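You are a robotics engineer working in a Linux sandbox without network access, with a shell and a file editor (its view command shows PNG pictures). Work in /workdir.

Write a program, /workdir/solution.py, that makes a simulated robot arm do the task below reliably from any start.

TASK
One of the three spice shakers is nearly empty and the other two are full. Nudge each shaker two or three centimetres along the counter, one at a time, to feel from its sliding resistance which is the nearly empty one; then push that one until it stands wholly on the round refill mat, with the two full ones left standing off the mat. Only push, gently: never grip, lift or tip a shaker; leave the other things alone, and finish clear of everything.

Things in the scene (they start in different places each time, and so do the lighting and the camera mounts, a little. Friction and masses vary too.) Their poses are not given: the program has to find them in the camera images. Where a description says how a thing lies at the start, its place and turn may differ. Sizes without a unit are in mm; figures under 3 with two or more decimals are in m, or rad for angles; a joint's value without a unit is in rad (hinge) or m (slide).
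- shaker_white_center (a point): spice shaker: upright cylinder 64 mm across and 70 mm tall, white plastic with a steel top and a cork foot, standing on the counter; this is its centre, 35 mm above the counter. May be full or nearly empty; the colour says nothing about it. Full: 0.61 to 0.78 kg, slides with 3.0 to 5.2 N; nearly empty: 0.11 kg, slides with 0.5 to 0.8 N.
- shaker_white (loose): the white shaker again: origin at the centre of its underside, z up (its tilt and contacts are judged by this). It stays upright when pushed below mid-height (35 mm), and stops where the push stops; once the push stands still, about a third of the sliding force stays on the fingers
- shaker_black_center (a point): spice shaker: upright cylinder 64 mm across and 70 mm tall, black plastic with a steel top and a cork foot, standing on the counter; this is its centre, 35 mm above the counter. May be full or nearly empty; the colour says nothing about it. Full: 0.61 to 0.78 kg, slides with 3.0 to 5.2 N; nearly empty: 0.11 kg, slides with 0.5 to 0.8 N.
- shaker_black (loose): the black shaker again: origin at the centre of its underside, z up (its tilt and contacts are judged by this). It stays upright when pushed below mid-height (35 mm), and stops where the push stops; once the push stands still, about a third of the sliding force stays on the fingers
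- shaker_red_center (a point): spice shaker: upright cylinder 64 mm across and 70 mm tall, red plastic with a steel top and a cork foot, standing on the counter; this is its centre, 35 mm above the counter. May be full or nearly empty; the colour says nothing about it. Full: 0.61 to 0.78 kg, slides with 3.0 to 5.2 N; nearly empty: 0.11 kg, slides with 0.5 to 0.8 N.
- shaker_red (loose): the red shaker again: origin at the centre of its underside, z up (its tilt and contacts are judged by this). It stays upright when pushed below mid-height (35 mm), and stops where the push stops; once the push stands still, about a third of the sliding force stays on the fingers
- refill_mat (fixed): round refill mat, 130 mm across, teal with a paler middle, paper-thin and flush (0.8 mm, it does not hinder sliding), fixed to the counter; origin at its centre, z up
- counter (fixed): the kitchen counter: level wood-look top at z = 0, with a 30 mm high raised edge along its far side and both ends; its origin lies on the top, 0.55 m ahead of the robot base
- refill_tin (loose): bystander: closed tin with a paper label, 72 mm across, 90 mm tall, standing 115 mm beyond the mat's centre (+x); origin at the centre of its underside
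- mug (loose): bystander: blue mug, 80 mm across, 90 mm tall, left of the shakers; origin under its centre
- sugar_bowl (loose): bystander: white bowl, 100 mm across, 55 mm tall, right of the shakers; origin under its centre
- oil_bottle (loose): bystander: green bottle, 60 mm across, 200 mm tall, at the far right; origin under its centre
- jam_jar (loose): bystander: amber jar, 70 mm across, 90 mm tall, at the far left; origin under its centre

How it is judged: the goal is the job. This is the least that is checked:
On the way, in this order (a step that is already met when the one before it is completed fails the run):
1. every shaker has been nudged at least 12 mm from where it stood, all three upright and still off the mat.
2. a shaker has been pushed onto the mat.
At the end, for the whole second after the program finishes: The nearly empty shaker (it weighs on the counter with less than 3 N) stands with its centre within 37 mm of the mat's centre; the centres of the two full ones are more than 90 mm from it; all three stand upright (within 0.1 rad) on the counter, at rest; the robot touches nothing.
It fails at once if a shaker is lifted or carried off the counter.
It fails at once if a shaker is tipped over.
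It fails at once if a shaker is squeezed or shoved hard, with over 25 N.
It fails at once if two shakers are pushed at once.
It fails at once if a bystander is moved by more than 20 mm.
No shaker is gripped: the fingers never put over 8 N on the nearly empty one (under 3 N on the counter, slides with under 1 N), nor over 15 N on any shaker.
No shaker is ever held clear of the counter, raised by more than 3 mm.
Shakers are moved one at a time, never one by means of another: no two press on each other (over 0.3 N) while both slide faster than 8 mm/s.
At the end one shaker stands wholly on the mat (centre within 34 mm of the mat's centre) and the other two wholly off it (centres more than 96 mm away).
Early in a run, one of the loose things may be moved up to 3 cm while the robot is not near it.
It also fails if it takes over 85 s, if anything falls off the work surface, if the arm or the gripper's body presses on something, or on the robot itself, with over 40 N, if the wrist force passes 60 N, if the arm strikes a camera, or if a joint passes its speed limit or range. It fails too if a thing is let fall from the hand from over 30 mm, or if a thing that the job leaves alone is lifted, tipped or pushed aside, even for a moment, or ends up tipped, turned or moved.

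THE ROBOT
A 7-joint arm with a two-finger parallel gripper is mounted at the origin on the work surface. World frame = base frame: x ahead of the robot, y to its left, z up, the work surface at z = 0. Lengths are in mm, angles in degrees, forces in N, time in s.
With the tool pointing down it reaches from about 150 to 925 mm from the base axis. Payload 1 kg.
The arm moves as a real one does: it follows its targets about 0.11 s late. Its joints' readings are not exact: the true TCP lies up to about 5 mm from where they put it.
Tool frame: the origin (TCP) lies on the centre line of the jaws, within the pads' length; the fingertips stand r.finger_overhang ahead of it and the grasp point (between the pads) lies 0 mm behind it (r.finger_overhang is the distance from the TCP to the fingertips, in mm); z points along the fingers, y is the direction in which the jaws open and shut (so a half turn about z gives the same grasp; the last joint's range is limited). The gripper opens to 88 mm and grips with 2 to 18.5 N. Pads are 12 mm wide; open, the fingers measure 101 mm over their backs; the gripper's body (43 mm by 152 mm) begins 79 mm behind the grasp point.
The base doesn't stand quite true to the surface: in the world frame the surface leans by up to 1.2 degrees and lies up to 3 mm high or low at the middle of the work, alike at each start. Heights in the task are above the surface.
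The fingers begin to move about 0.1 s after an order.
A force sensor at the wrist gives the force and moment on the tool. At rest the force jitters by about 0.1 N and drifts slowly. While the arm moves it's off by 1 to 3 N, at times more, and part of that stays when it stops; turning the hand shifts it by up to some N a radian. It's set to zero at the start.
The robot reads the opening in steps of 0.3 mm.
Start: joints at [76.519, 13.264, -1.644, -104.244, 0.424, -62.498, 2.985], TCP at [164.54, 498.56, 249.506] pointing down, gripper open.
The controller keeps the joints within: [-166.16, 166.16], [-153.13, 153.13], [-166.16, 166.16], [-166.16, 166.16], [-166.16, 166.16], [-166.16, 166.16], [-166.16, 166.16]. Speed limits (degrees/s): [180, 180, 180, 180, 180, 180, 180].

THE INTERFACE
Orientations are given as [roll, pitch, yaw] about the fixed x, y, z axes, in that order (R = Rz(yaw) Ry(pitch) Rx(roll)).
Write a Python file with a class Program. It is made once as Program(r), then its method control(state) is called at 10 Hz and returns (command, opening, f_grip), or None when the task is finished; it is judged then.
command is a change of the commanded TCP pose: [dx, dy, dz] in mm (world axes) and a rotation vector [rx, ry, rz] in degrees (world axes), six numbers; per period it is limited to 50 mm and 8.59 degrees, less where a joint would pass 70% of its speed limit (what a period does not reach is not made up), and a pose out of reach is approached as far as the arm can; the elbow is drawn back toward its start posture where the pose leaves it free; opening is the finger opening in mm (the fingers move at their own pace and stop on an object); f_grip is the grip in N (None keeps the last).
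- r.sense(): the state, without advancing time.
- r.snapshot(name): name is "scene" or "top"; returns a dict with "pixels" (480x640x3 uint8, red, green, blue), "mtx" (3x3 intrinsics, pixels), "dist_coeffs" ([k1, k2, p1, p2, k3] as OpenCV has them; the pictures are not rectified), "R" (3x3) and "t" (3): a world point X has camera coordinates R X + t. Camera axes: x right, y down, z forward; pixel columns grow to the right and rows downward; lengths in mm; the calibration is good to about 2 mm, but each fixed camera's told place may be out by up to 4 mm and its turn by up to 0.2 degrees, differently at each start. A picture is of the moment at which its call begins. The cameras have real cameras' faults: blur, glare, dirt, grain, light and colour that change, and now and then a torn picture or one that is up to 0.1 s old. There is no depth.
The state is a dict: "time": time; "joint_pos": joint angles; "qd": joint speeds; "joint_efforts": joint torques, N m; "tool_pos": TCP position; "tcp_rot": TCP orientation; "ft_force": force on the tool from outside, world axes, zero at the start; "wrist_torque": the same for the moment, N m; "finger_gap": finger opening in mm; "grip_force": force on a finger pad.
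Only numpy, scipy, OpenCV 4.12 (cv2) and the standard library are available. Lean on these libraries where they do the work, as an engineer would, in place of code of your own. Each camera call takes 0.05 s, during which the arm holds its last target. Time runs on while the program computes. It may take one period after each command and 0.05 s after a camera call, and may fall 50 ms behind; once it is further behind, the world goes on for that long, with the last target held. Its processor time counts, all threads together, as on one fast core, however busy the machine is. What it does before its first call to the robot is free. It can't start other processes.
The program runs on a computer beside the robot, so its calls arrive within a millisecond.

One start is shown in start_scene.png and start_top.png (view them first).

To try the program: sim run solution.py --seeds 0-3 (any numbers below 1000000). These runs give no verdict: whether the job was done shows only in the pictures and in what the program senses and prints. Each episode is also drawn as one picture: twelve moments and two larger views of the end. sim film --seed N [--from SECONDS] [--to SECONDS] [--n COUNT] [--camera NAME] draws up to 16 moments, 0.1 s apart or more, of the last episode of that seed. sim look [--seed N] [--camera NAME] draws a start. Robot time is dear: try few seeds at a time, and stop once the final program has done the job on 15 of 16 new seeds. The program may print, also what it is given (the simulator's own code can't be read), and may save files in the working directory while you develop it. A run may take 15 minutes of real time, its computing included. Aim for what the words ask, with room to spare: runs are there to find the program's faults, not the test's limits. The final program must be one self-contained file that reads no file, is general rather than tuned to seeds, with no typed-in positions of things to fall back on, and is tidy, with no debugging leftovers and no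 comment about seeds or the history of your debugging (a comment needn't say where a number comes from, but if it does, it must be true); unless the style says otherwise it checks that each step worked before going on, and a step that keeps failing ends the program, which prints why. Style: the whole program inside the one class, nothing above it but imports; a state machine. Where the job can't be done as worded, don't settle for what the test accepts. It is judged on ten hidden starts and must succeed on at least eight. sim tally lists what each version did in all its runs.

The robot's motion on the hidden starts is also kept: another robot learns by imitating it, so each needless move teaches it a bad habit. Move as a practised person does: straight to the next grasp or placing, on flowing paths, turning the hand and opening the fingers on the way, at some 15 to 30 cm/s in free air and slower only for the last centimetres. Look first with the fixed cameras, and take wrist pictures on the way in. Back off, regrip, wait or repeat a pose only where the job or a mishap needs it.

View /workdir/start_scene.png

View /workdir/start_top.png

```bash
cd /workdir; ls -la; sim --help; nproc; python3 -c "import cv2, scipy, numpy; print(cv2.__version__, scipy.__version__, numpy.__version__)"
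```

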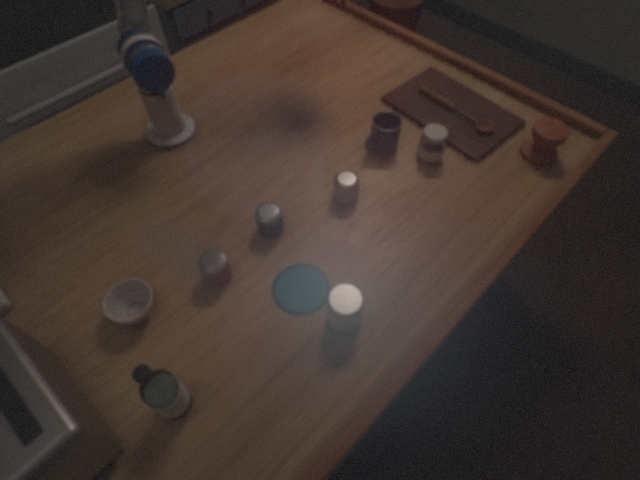

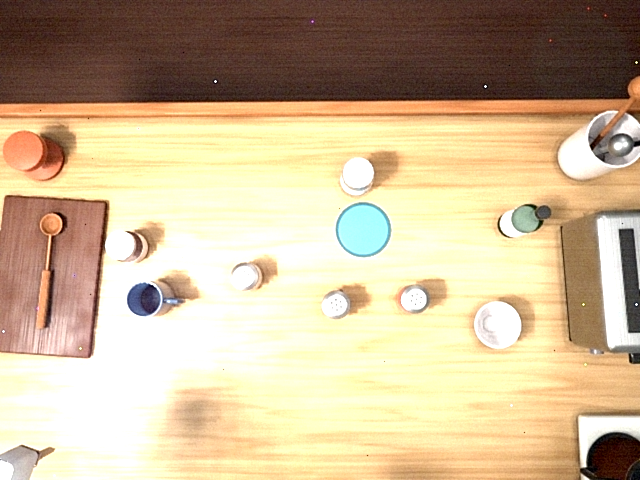

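```text
total 796
drwxr-xr-x  3 agent agent   4096 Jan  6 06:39 .
drwxr-xr-x 23 root  root    4096 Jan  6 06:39 ..
drwxr-xr-x  2 agent agent   4096 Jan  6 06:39 pics
-rw-r--r--  1 agent agent 404983 Jan  1  1970 start_scene.png
-rw-r--r--  1 agent agent 393601 Jan  1  1970 start_top.png
usage: sim [-h] {run,look,film,tally} ...

positional arguments:
  {run,look,film,tally}

options:
  -h, --help            show this help message and exit
4
4.12.0 1.16.1 2.3.5
```

```bash
cd /workdir; for c in run look film tally; do sim $c --help; done; ls pics; sim look --seed 1; sim look --seed 2 --camera top
```

```text
usage: sim run [-h] [--seeds SEEDS] [--film] program

positional arguments:
  program

options:
  -h, --help     show this help message and exit
  --seeds SEEDS
  --film
usage: sim look [-h] [--seed SEED] [--camera CAMERA]

options:
  -h, --help       show this help message and exit
  --seed SEED
  --camera CAMERA
usage: sim film [-h] [--seed SEED] [--from START] [--to STOP] [--n N]
                [--camera CAMERA]

options:
  -h, --help       show this help message and exit
  --seed SEED
  --from START
  --to STOP
  --n N
  --camera CAMERA
usage: sim tally [-h] [program]

positional arguments:
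  program

options:
  -h, --help  show this help message and exit
picture: /workdir/pics/look_1.png
picture: /workdir/pics/look_2.png
```

```bash
cd /workdir; mkdir -p data; cat > cap.py <<'E'
import numpy as np, pickle, os, glob
class Program:
    def __init__(s, r):
        s.r=r
    def control(s, st):
        r=s.r
        out={'st':st,'fo':r.finger_overhang,'top':[],'scene':[]}
        for i in range(3):
            for n in ('top','scene'): out[n].append(r.snapshot(n))
        import time
        k=len(glob.glob('/workdir/data/cap*.pkl'))
        fn='/workdir/data/cap_%d.pkl'%time.time_ns()
        pickle.dump(out,open(fn,'wb'))
        print(fn)
        if k==0:
            print(st, r.finger_overhang, [a for a in dir(r) if a[0]!='_'])
            for n in ('top','scene'): print({a:b for a,b in out[n][0].items() if a!='pixels'})
        return None
E
time sim run cap.py --seeds 0-11; ls data pics
```

View /workdir/pics/look_1.png

```text
seed 0: ran (1.6 s)
  peaks (forces smoothed over 0.04 s; joint_speed as a share of its limit): {'wrist_N': 0.01, 'joint_speed': 0.0}
  printed:
    /workdir/data/cap_1799217604583202423.pkl
seed 1: ran (1.6 s)
  peaks (forces smoothed over 0.04 s; joint_speed as a share of its limit): {'wrist_N': 0.01, 'joint_speed': 0.0}
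  printed:
    /workdir/data/cap_1799217602775200880.pkl
seed 2: ran (1.6 s)
  peaks (forces smoothed over 0.04 s; joint_speed as a share of its limit): {'wrist_N': 0.01, 'joint_speed': 0.0}
  printed:
    /workdir/data/cap_1799217602483556608.pkl
    {'time': 0.0, 'joint_pos': array([  76.51949728,   13.26503744,   -1.64014652, -104.24619058,
              0.43386235,  -62.48999378,    2.98531145]), 'qd': array([ 0.03894664,  0.0174744 ,  0.03785845, -0.07065747,  0.02142391,
           -0.00233084,  0.00660653]), 'joint_efforts': array([ 1.04410354e-02, -1.33273354e+01, -3.70631772e-01,  6.60696634e+00,
           -2.01837733e-01,  2.56210701e-02, -1.04853598e-02]), 'tool_pos': array([164.46115623, 498.60714809, 249.47349045]), 'tcp_rot': array([-1.79991240e+02, -4.21337623e-03,  7.17374023e+01]), 'ft_force': array([0., 0., 0.]), 'wrist_torque': array([ 0.0010734 ,  0.00560002, -0.00304998]), 'grip_force': 0.0, 'finger_gap': 88.11} 11.0 ['PlanningError', 'finger_overhang', 'sense', 'snapshot']
    {'mtx': array([[537.59,   0.  , 319.5 ],
           [  0.  , 537.59, 239.5 ],
           [  0.  ,   0.  ,   1.  ]]), 'dist_coeffs': array([0., 0., 0., 0., 0.]), 'R': array([[ 0.01229677, -0.99966323,  0.02285225],
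           [-0.99439662, -0.01462535, -0.10469704],
           [ 0.104996  , -0.02143676, -0.99424157]]), 't': array([ -25.00433984,  602.73407184, 1205.79605382])}
    {'mtx': array([[429.8,   0. , 320.5],
           [  0. , 429.6, 239.9],
           [  0. ,   0. ,   1. ]]), 'dist_coeffs': array([-0.028 ,  0.0185,  0.    ,  0.    ,  0.    ]), 'R': array([[ 0.67684351,  0.73608441, -0.0079123 ],
           [ 0.61430101, -0.57071859, -0.54489868],
           [-0.40560712,  0.3639506 , -0.83846457]]), 't': array([-394.98894663, -357.53137483, 1242.92404585])}
seed 3: ran (1.6 s)
  peaks (forces smoothed over 0.04 s; joint_speed as a share of its limit): {'wrist_N': 0.01, 'joint_speed': 0.0}
  printed:
    /workdir/data/cap_1799217603864703487.pkl
seed 4: ran (1.6 s)
  peaks (forces smoothed over 0.04 s; joint_speed as a share of its limit): {'wrist_N': 0.01, 'joint_speed': 0.0}
  printed:
    /workdir/data/cap_1799217610650498530.pkl
seed 5: ran (1.6 s)
  peaks (forces smoothed over 0.04 s; joint_speed as a share of its limit): {'wrist_N': 0.01, 'joint_speed': 0.0}
  printed:
    /workdir/data/cap_1799217610988577861.pkl
seed 6: ran (1.6 s)
  peaks (forces smoothed over 0.04 s; joint_speed as a share of its limit): {'wrist_N': 0.01, 'joint_speed': 0.0}
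  printed:
    /workdir/data/cap_1799217611843755283.pkl
seed 7: ran (1.6 s)
  peaks (forces smoothed over 0.04 s; joint_speed as a share of its limit): {'wrist_N': 0.01, 'joint_speed': 0.0}
  printed:
    /workdir/data/cap_1799217613078359392.pkl
seed 8: ran (1.6 s)
  peaks (forces smoothed over 0.04 s; joint_speed as a share of its limit): {'wrist_N': 0.01, 'joint_speed': 0.0}
  printed:
    /workdir/data/cap_1799217618415648833.pkl
seed 9: ran (1.6 s)
  peaks (forces smoothed over 0.04 s; joint_speed as a share of its limit): {'wrist_N': 0.01, 'joint_speed': 0.0}
  printed:
    /workdir/data/cap_1799217618801825428.pkl
seed 10: ran (1.6 s)
  peaks (forces smoothed over 0.04 s; joint_speed as a share of its limit): {'wrist_N': 0.01, 'joint_speed': 0.0}
  printed:
    /workdir/data/cap_1799217619875624398.pkl
seed 11: ran (1.6 s)
  peaks (forces smoothed over 0.04 s; joint_speed as a share of its limit): {'wrist_N': 0.01, 'joint_speed': 0.0}
  printed:
    /workdir/data/cap_1799217620269719414.pkl
12 run
data:
cap_1799217602483556608.pkl
cap_1799217602775200880.pkl
cap_1799217603864703487.pkl
cap_1799217604583202423.pkl
cap_1799217610650498530.pkl
cap_1799217610988577861.pkl
cap_1799217611843755283.pkl
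cap_1799217613078359392.pkl
cap_1799217618415648833.pkl
cap_1799217618801825428.pkl
cap_1799217619875624398.pkl
cap_1799217620269719414.pkl

pics:
look_1.png
look_2.png

real	0m24.356s
user	0m0.039s
sys	0m0.008s
```

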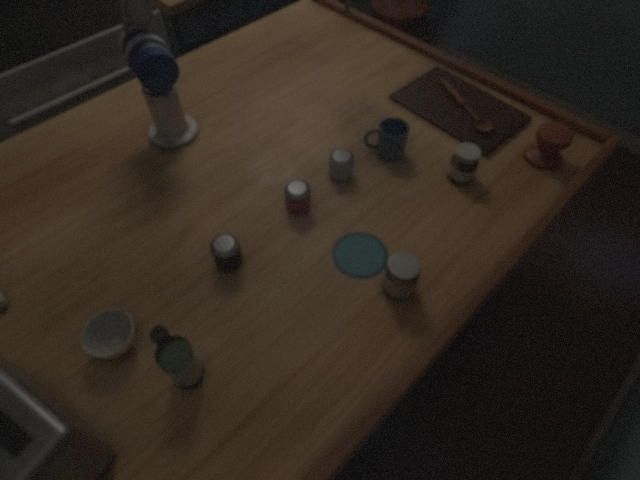

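```bash
cd /workdir; cd data; i=0; for f in 1799217604583202423 1799217602775200880 1799217602483556608 1799217603864703487 1799217610650498530 1799217610988577861 1799217611843755283 1799217613078359392 1799217618415648833 1799217618801825428 1799217619875624398 1799217620269719414; do mv cap_$f.pkl s$i.pkl; i=$((i+1)); done; cd ..
cat > mont.py <<'E'
import pickle,cv2,numpy as np
D=[pickle.load(open(f'data/s{i}.pkl','rb')) for i in range(12)]
for n in ('top','scene'):
    ims=[d[n][0]['pixels'][:,:,::-1] for d in D]
    cv2.imwrite(f'pics/m_{n}.png',np.vstack([np.hstack(ims[i*3:i*3+3]) for i in range(4)]))
    for d in D: 
        c=d[n][0]; print(n,(-c['R'].T@c['t']).round(0), c['mtx'][0,0], c['dist_coeffs'][:2])
E
python3 mont.py
```

View /workdir/pics/m_top.png

View /workdir/pics/m_scene.png

```text
top [ 480.  -17. 1235.] 537.59 [0. 0.]
top [ 464.   -8. 1258.] 537.59 [0. 0.]
top [ 473.   10. 1263.] 537.59 [0. 0.]
top [ 487.   -6. 1262.] 537.59 [0. 0.]
top [ 466.  -20. 1260.] 537.59 [0. 0.]
top [ 474.    4. 1248.] 537.59 [0. 0.]
top [ 502.  -22. 1249.] 537.59 [0. 0.]
top [ 463.  -15. 1240.] 537.59 [0. 0.]
top [ 494.    2. 1253.] 537.59 [0. 0.]
top [ 473.   -9. 1261.] 537.59 [0. 0.]
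top [ 500.  -13. 1266.] 537.59 [0. 0.]
top [ 471.  -15. 1267.] 537.59 [0. 0.]
scene [ 972. -372.  857.] 429.8 [-0.028   0.0185]
scene [ 974. -396.  822.] 429.8 [-0.028   0.0185]
scene [ 991. -366.  844.] 429.8 [-0.028   0.0185]
scene [ 990. -383.  846.] 429.8 [-0.028   0.0185]
scene [ 987. -357.  845.] 429.8 [-0.028   0.0185]
scene [ 977. -386.  845.] 429.8 [-0.028   0.0185]
scene [ 973. -381.  851.] 429.8 [-0.028   0.0185]
scene [ 965. -389.  821.] 429.8 [-0.028   0.0185]
scene [1003. -374.  820.] 429.8 [-0.028   0.0185]
scene [ 981. -366.  831.] 429.8 [-0.028   0.0185]
scene [ 975. -368.  842.] 429.8 [-0.028   0.0185]
scene [ 967. -356.  844.] 429.8 [-0.028   0.0185]
```

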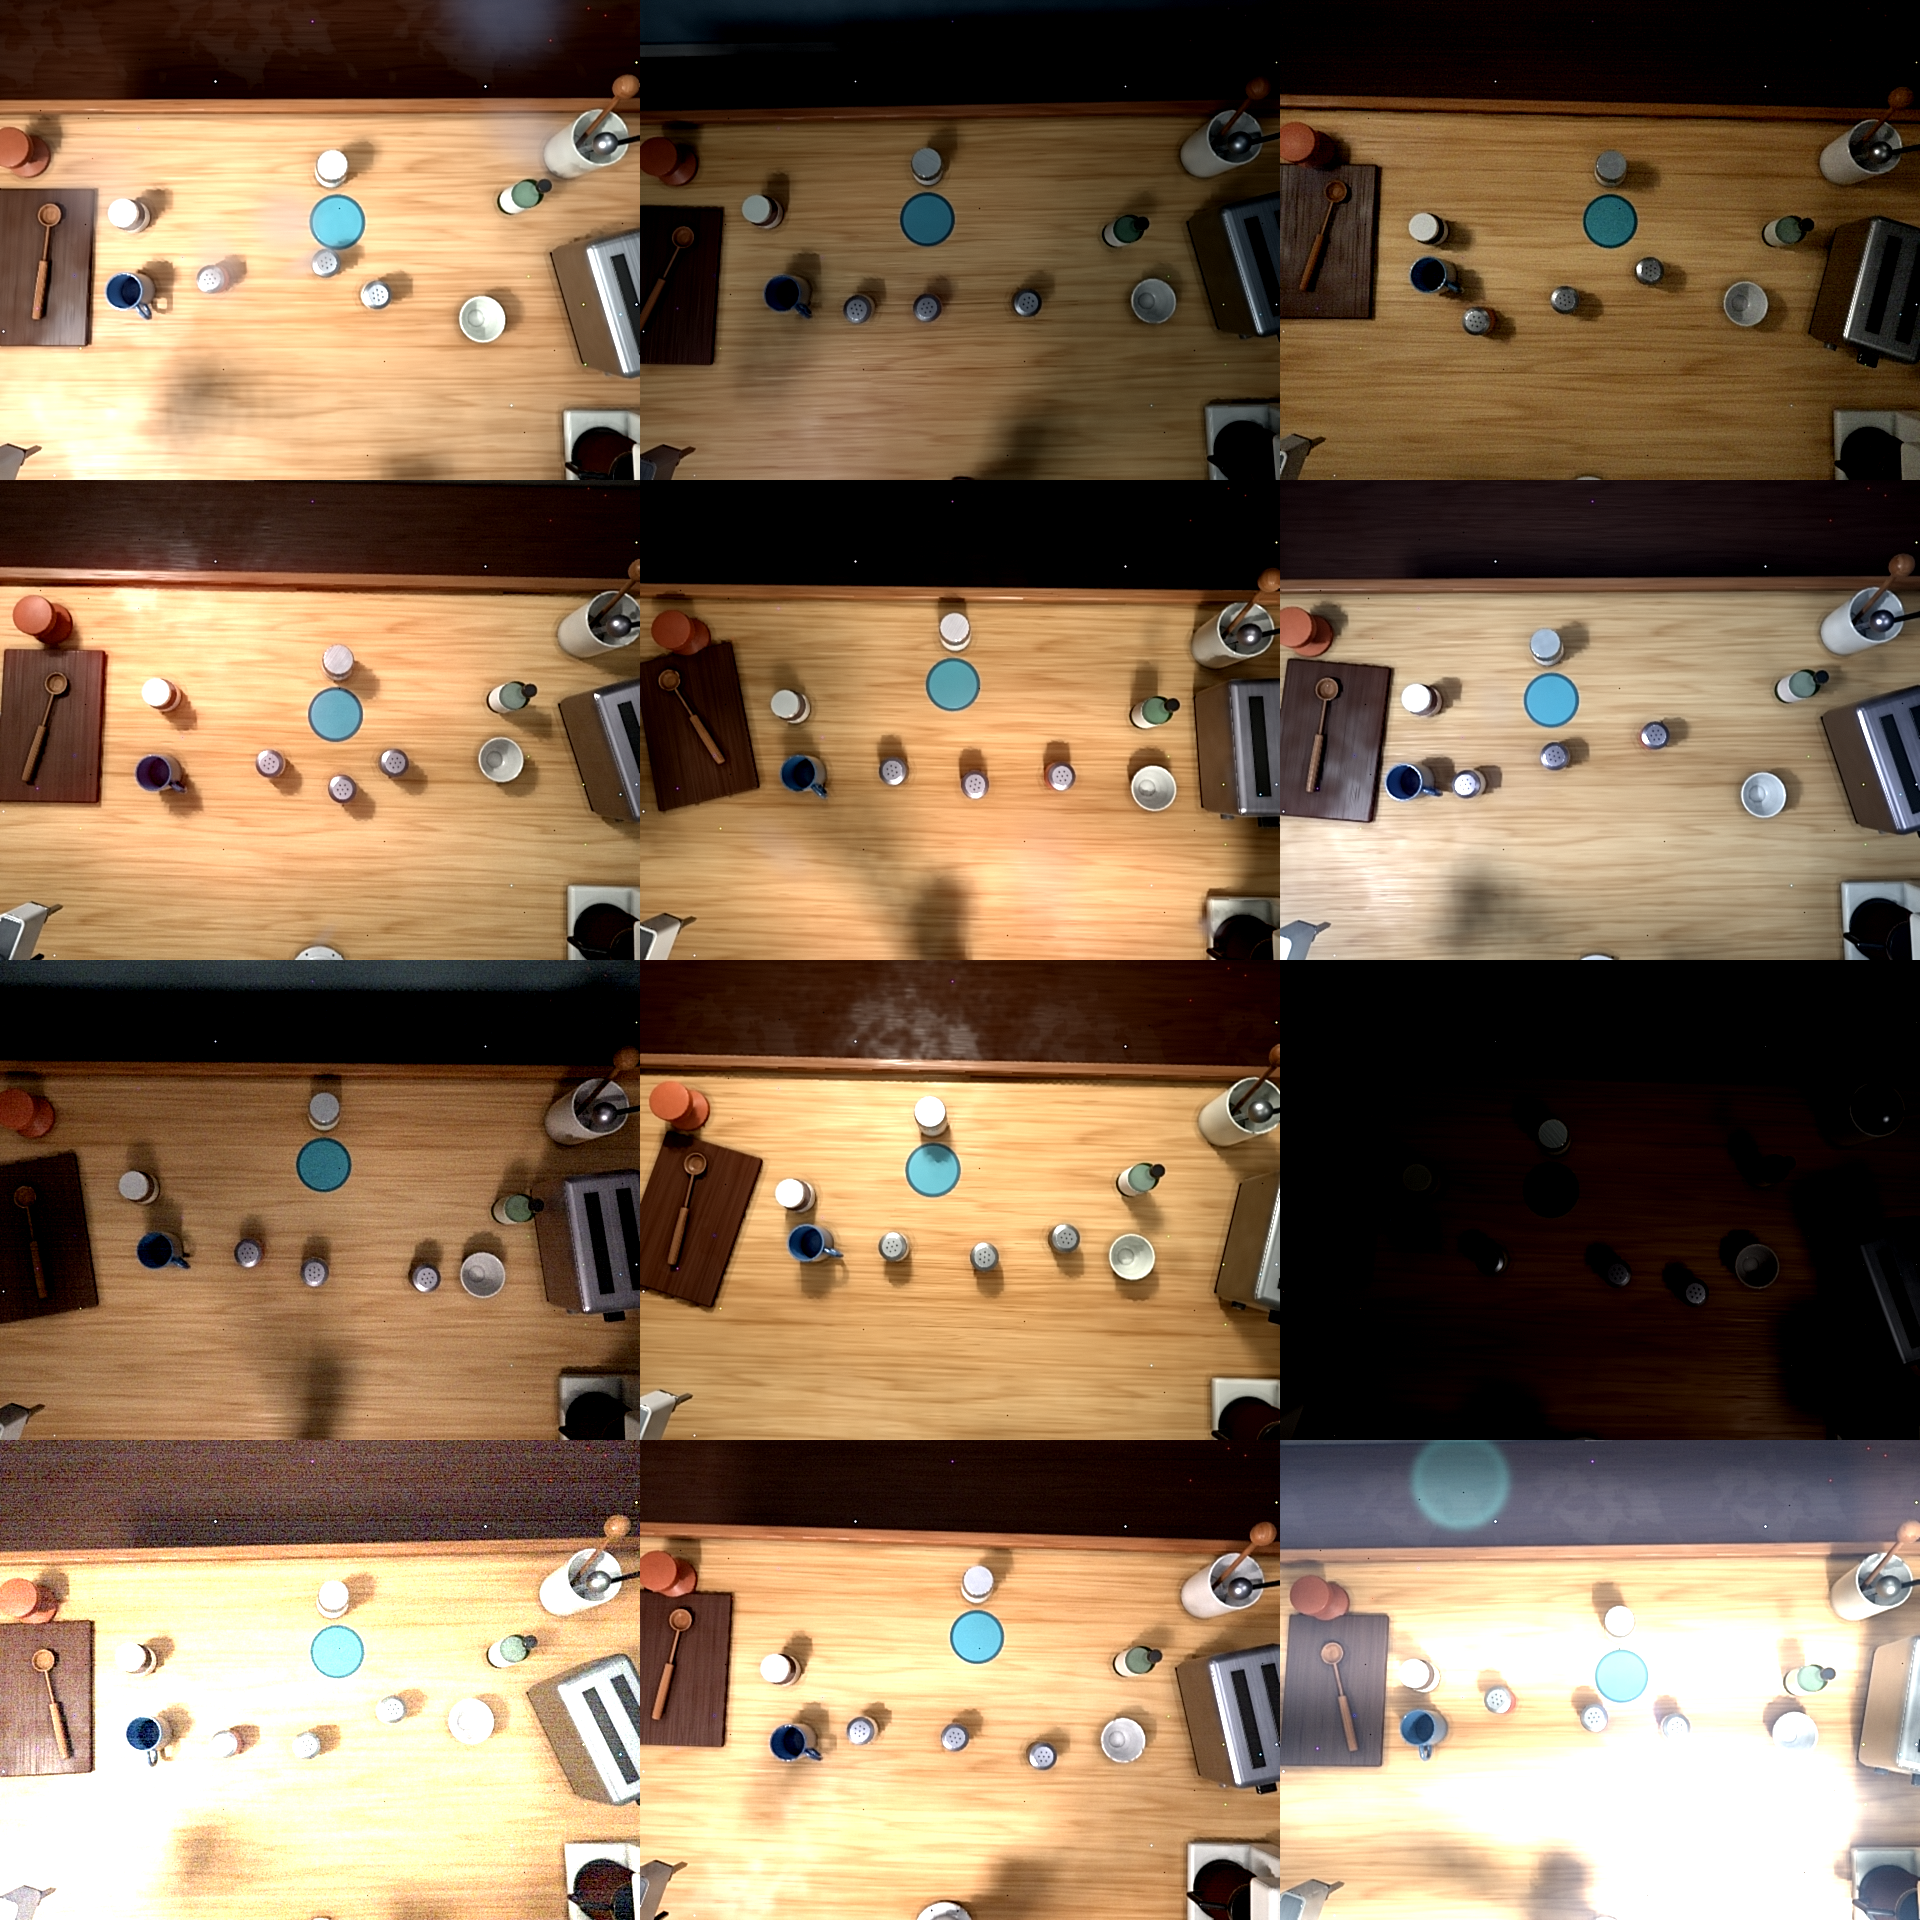

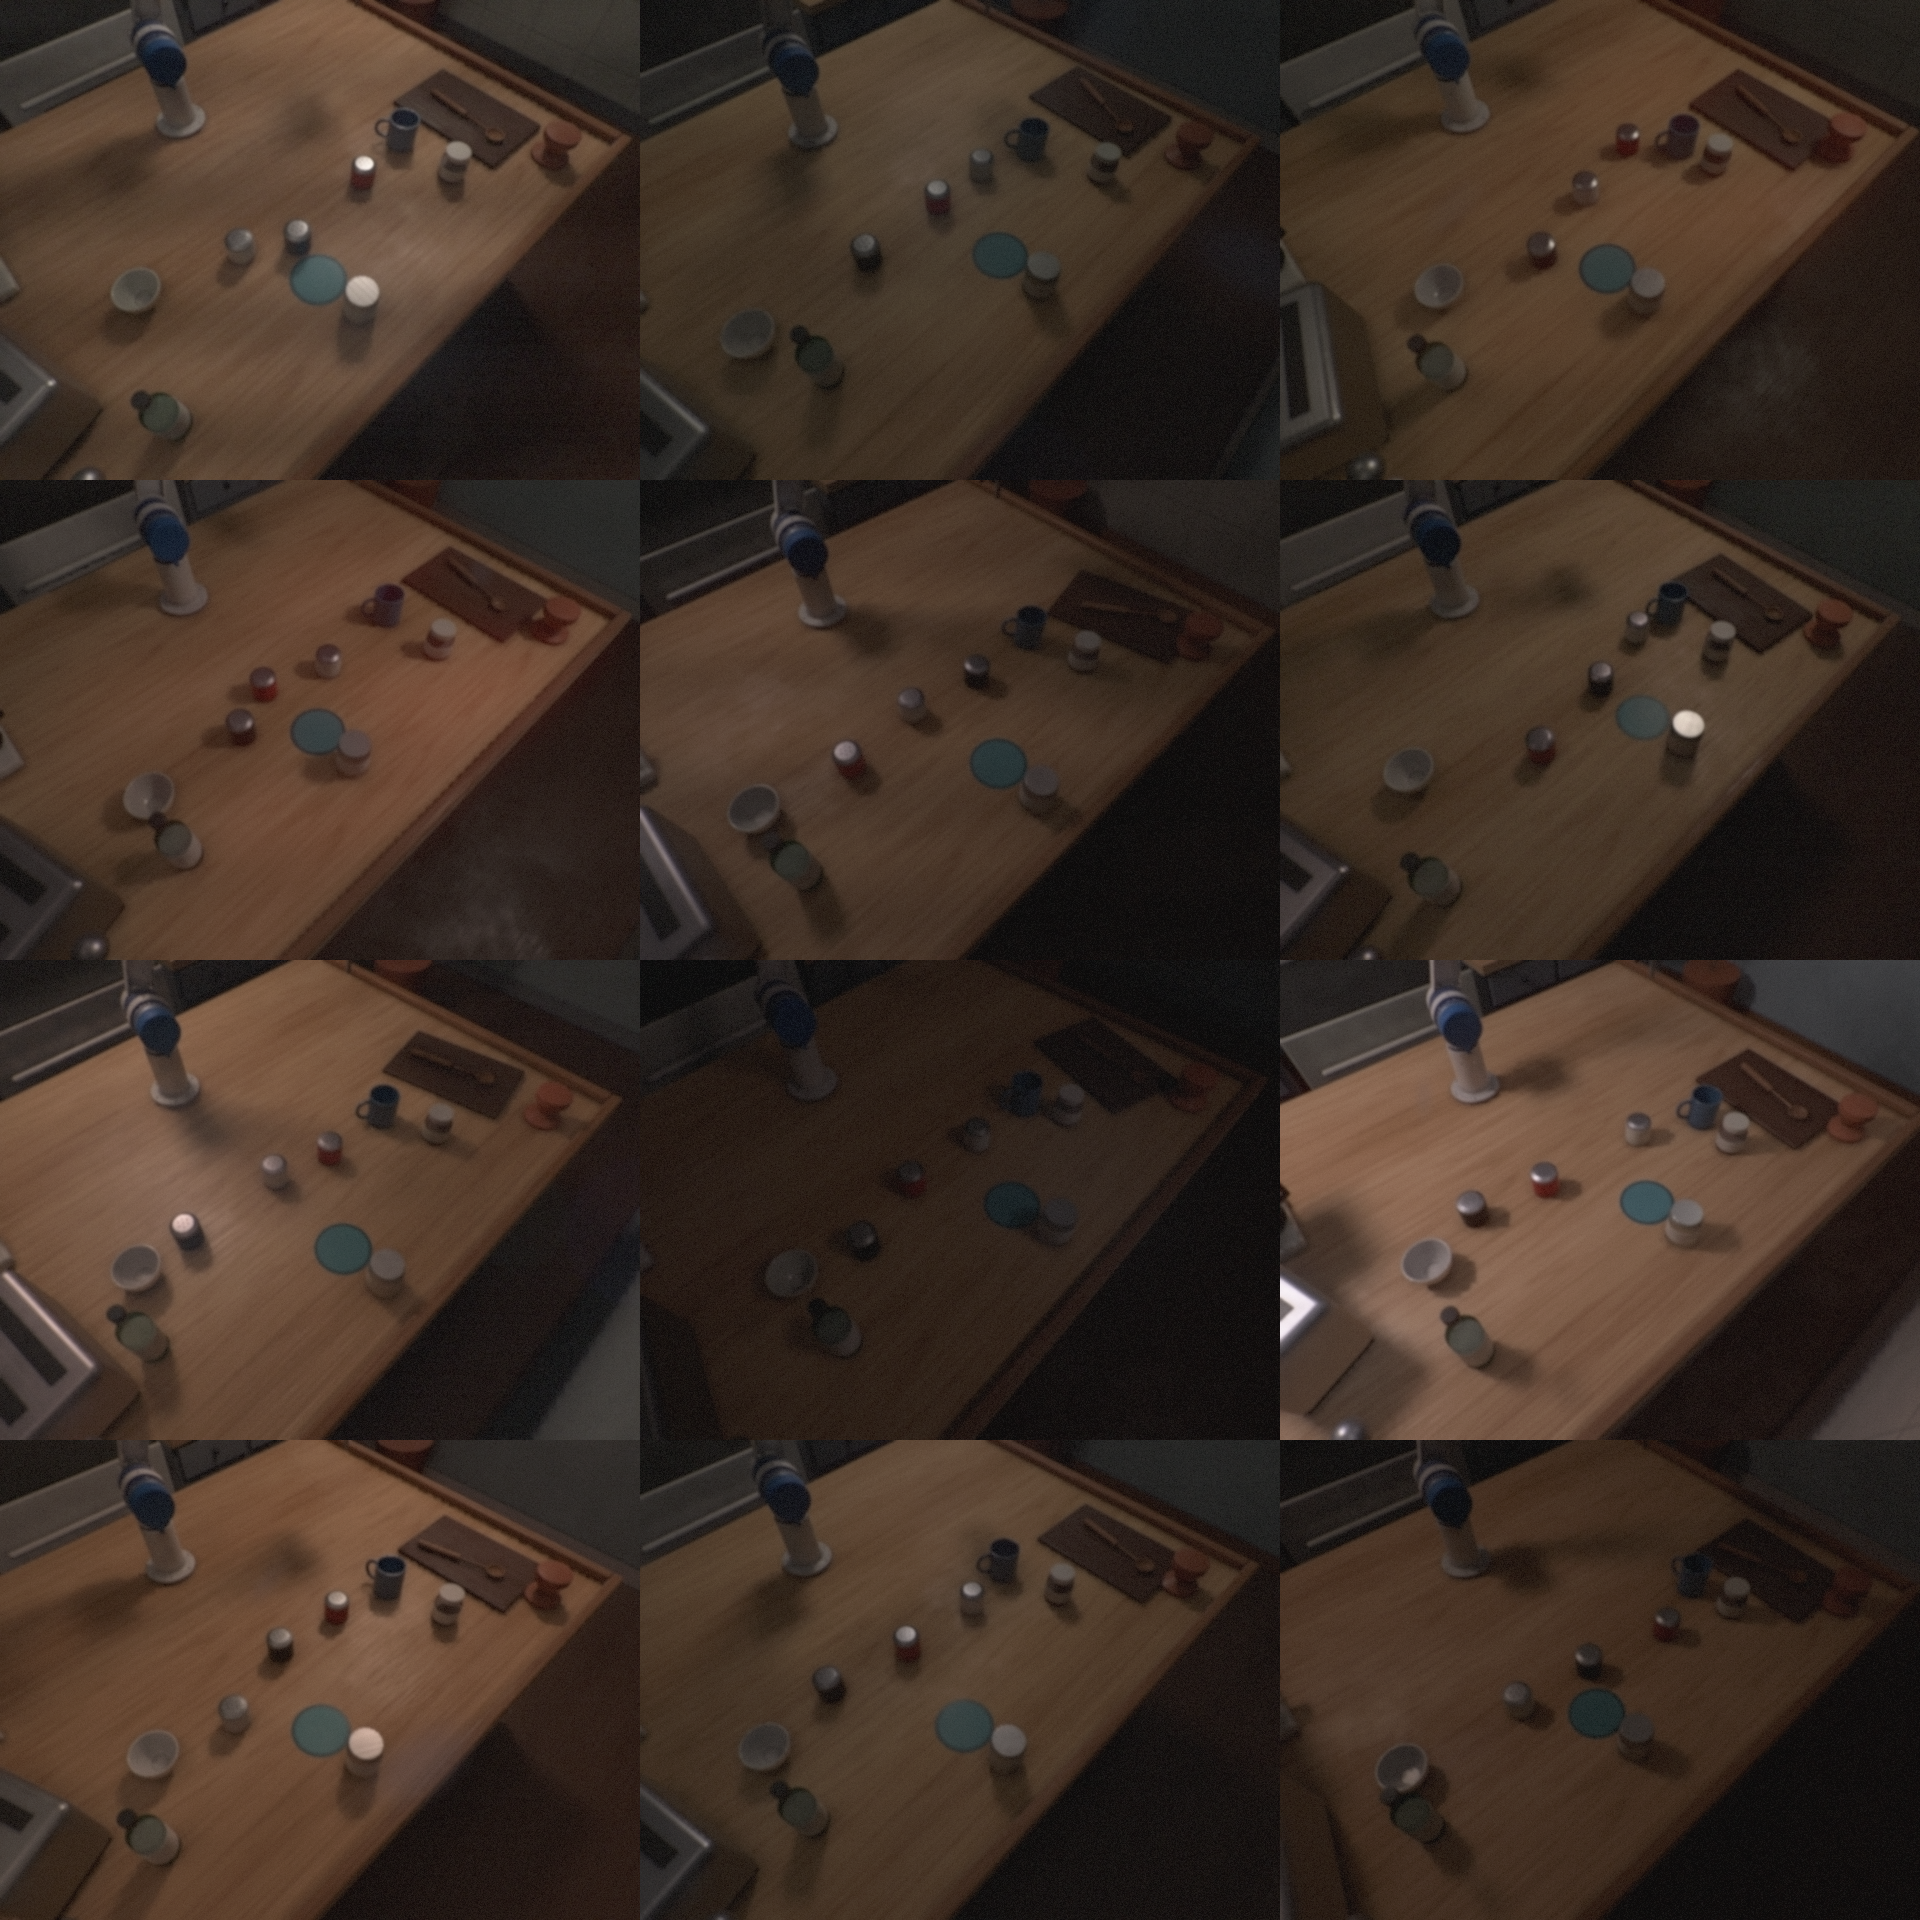

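```bash
cd /workdir; cat > rect.py <<'E'
import pickle,cv2,numpy as np
D=[pickle.load(open(f'data/s{i}.pkl','rb')) for i in range(12)]
def rect(c,z,img,step=1.5):
    xs=np.arange(800,280,-step); ys=np.arange(480,-480,-step)
    X,Y=np.meshgrid(xs,ys,indexing='ij')
    P=np.stack([X,Y,np.full_like(X,z)],-1).reshape(-1,3)
    uv=cv2.projectPoints(P,cv2.Rodrigues(c['R'])[0],c['t'],c['mtx'],c['dist_coeffs'])[0].reshape(*X.shape,2).astype('f4')
    return cv2.remap(img,uv[...,0],uv[...,1],cv2.INTER_CUBIC)
rows=[]
for i in (0,5,7,8,9,11):
    r=[]
    for n in ('top','scene'):
        im=np.mean([c['pixels'] for c in D[i][n]],0).astype('f4')
        o=rect(D[i][n][0],60 if n=='top' else 0,im)
        o=o*(150/np.median(o.mean(2))) if np.median(o.mean(2))<150 else o
        r.append(np.clip(o,0,255).astype('u1')[...,::-1])
        print(i,n,[c['pixels'].mean().round(1) for c in D[i][n]])
    rows.append(np.hstack(r))
cv2.imwrite('pics/r.png',np.vstack(rows))
a=D[4]['top'][0]['pixels'][240:330,130:450,::-1]; b=np.mean([c['pixels'] for c in D[4]['scene']],0)[120:320,170:430,::-1]*2
cv2.imwrite('pics/z.png',np.vstack([cv2.resize(a,None,fx=4,fy=4,interpolation=cv2.INTER_CUBIC),cv2.resize(np.clip(b,0,255).astype('u1'),(1280,985),interpolation=cv2.INTER_CUBIC)]))
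E
python3 rect.py
```

View /workdir/pics/r.png

View /workdir/pics/z.png

```text
0 top [np.float64(143.5), np.float64(143.5), np.float64(143.5)]
0 scene [np.float64(60.3), np.float64(61.0), np.float64(61.2)]
5 top [np.float64(116.0), np.float64(116.0), np.float64(116.0)]
5 scene [np.float64(43.1), np.float64(43.1), np.float64(43.0)]
7 top [np.float64(120.2), np.float64(120.0), np.float64(119.9)]
7 scene [np.float64(26.2), np.float64(26.3), np.float64(26.2)]
8 top [np.float64(3.0), np.float64(2.9), np.float64(2.7)]
8 scene [np.float64(69.7), np.float64(69.7), np.float64(69.7)]
9 top [np.float64(185.8), np.float64(185.5), np.float64(185.7)]
9 scene [np.float64(59.0), np.float64(59.0), np.float64(59.0)]
11 top [np.float64(190.3), np.float64(189.7), np.float64(192.6)]
11 scene [np.float64(36.5), np.float64(36.5), np.float64(36.5)]
```

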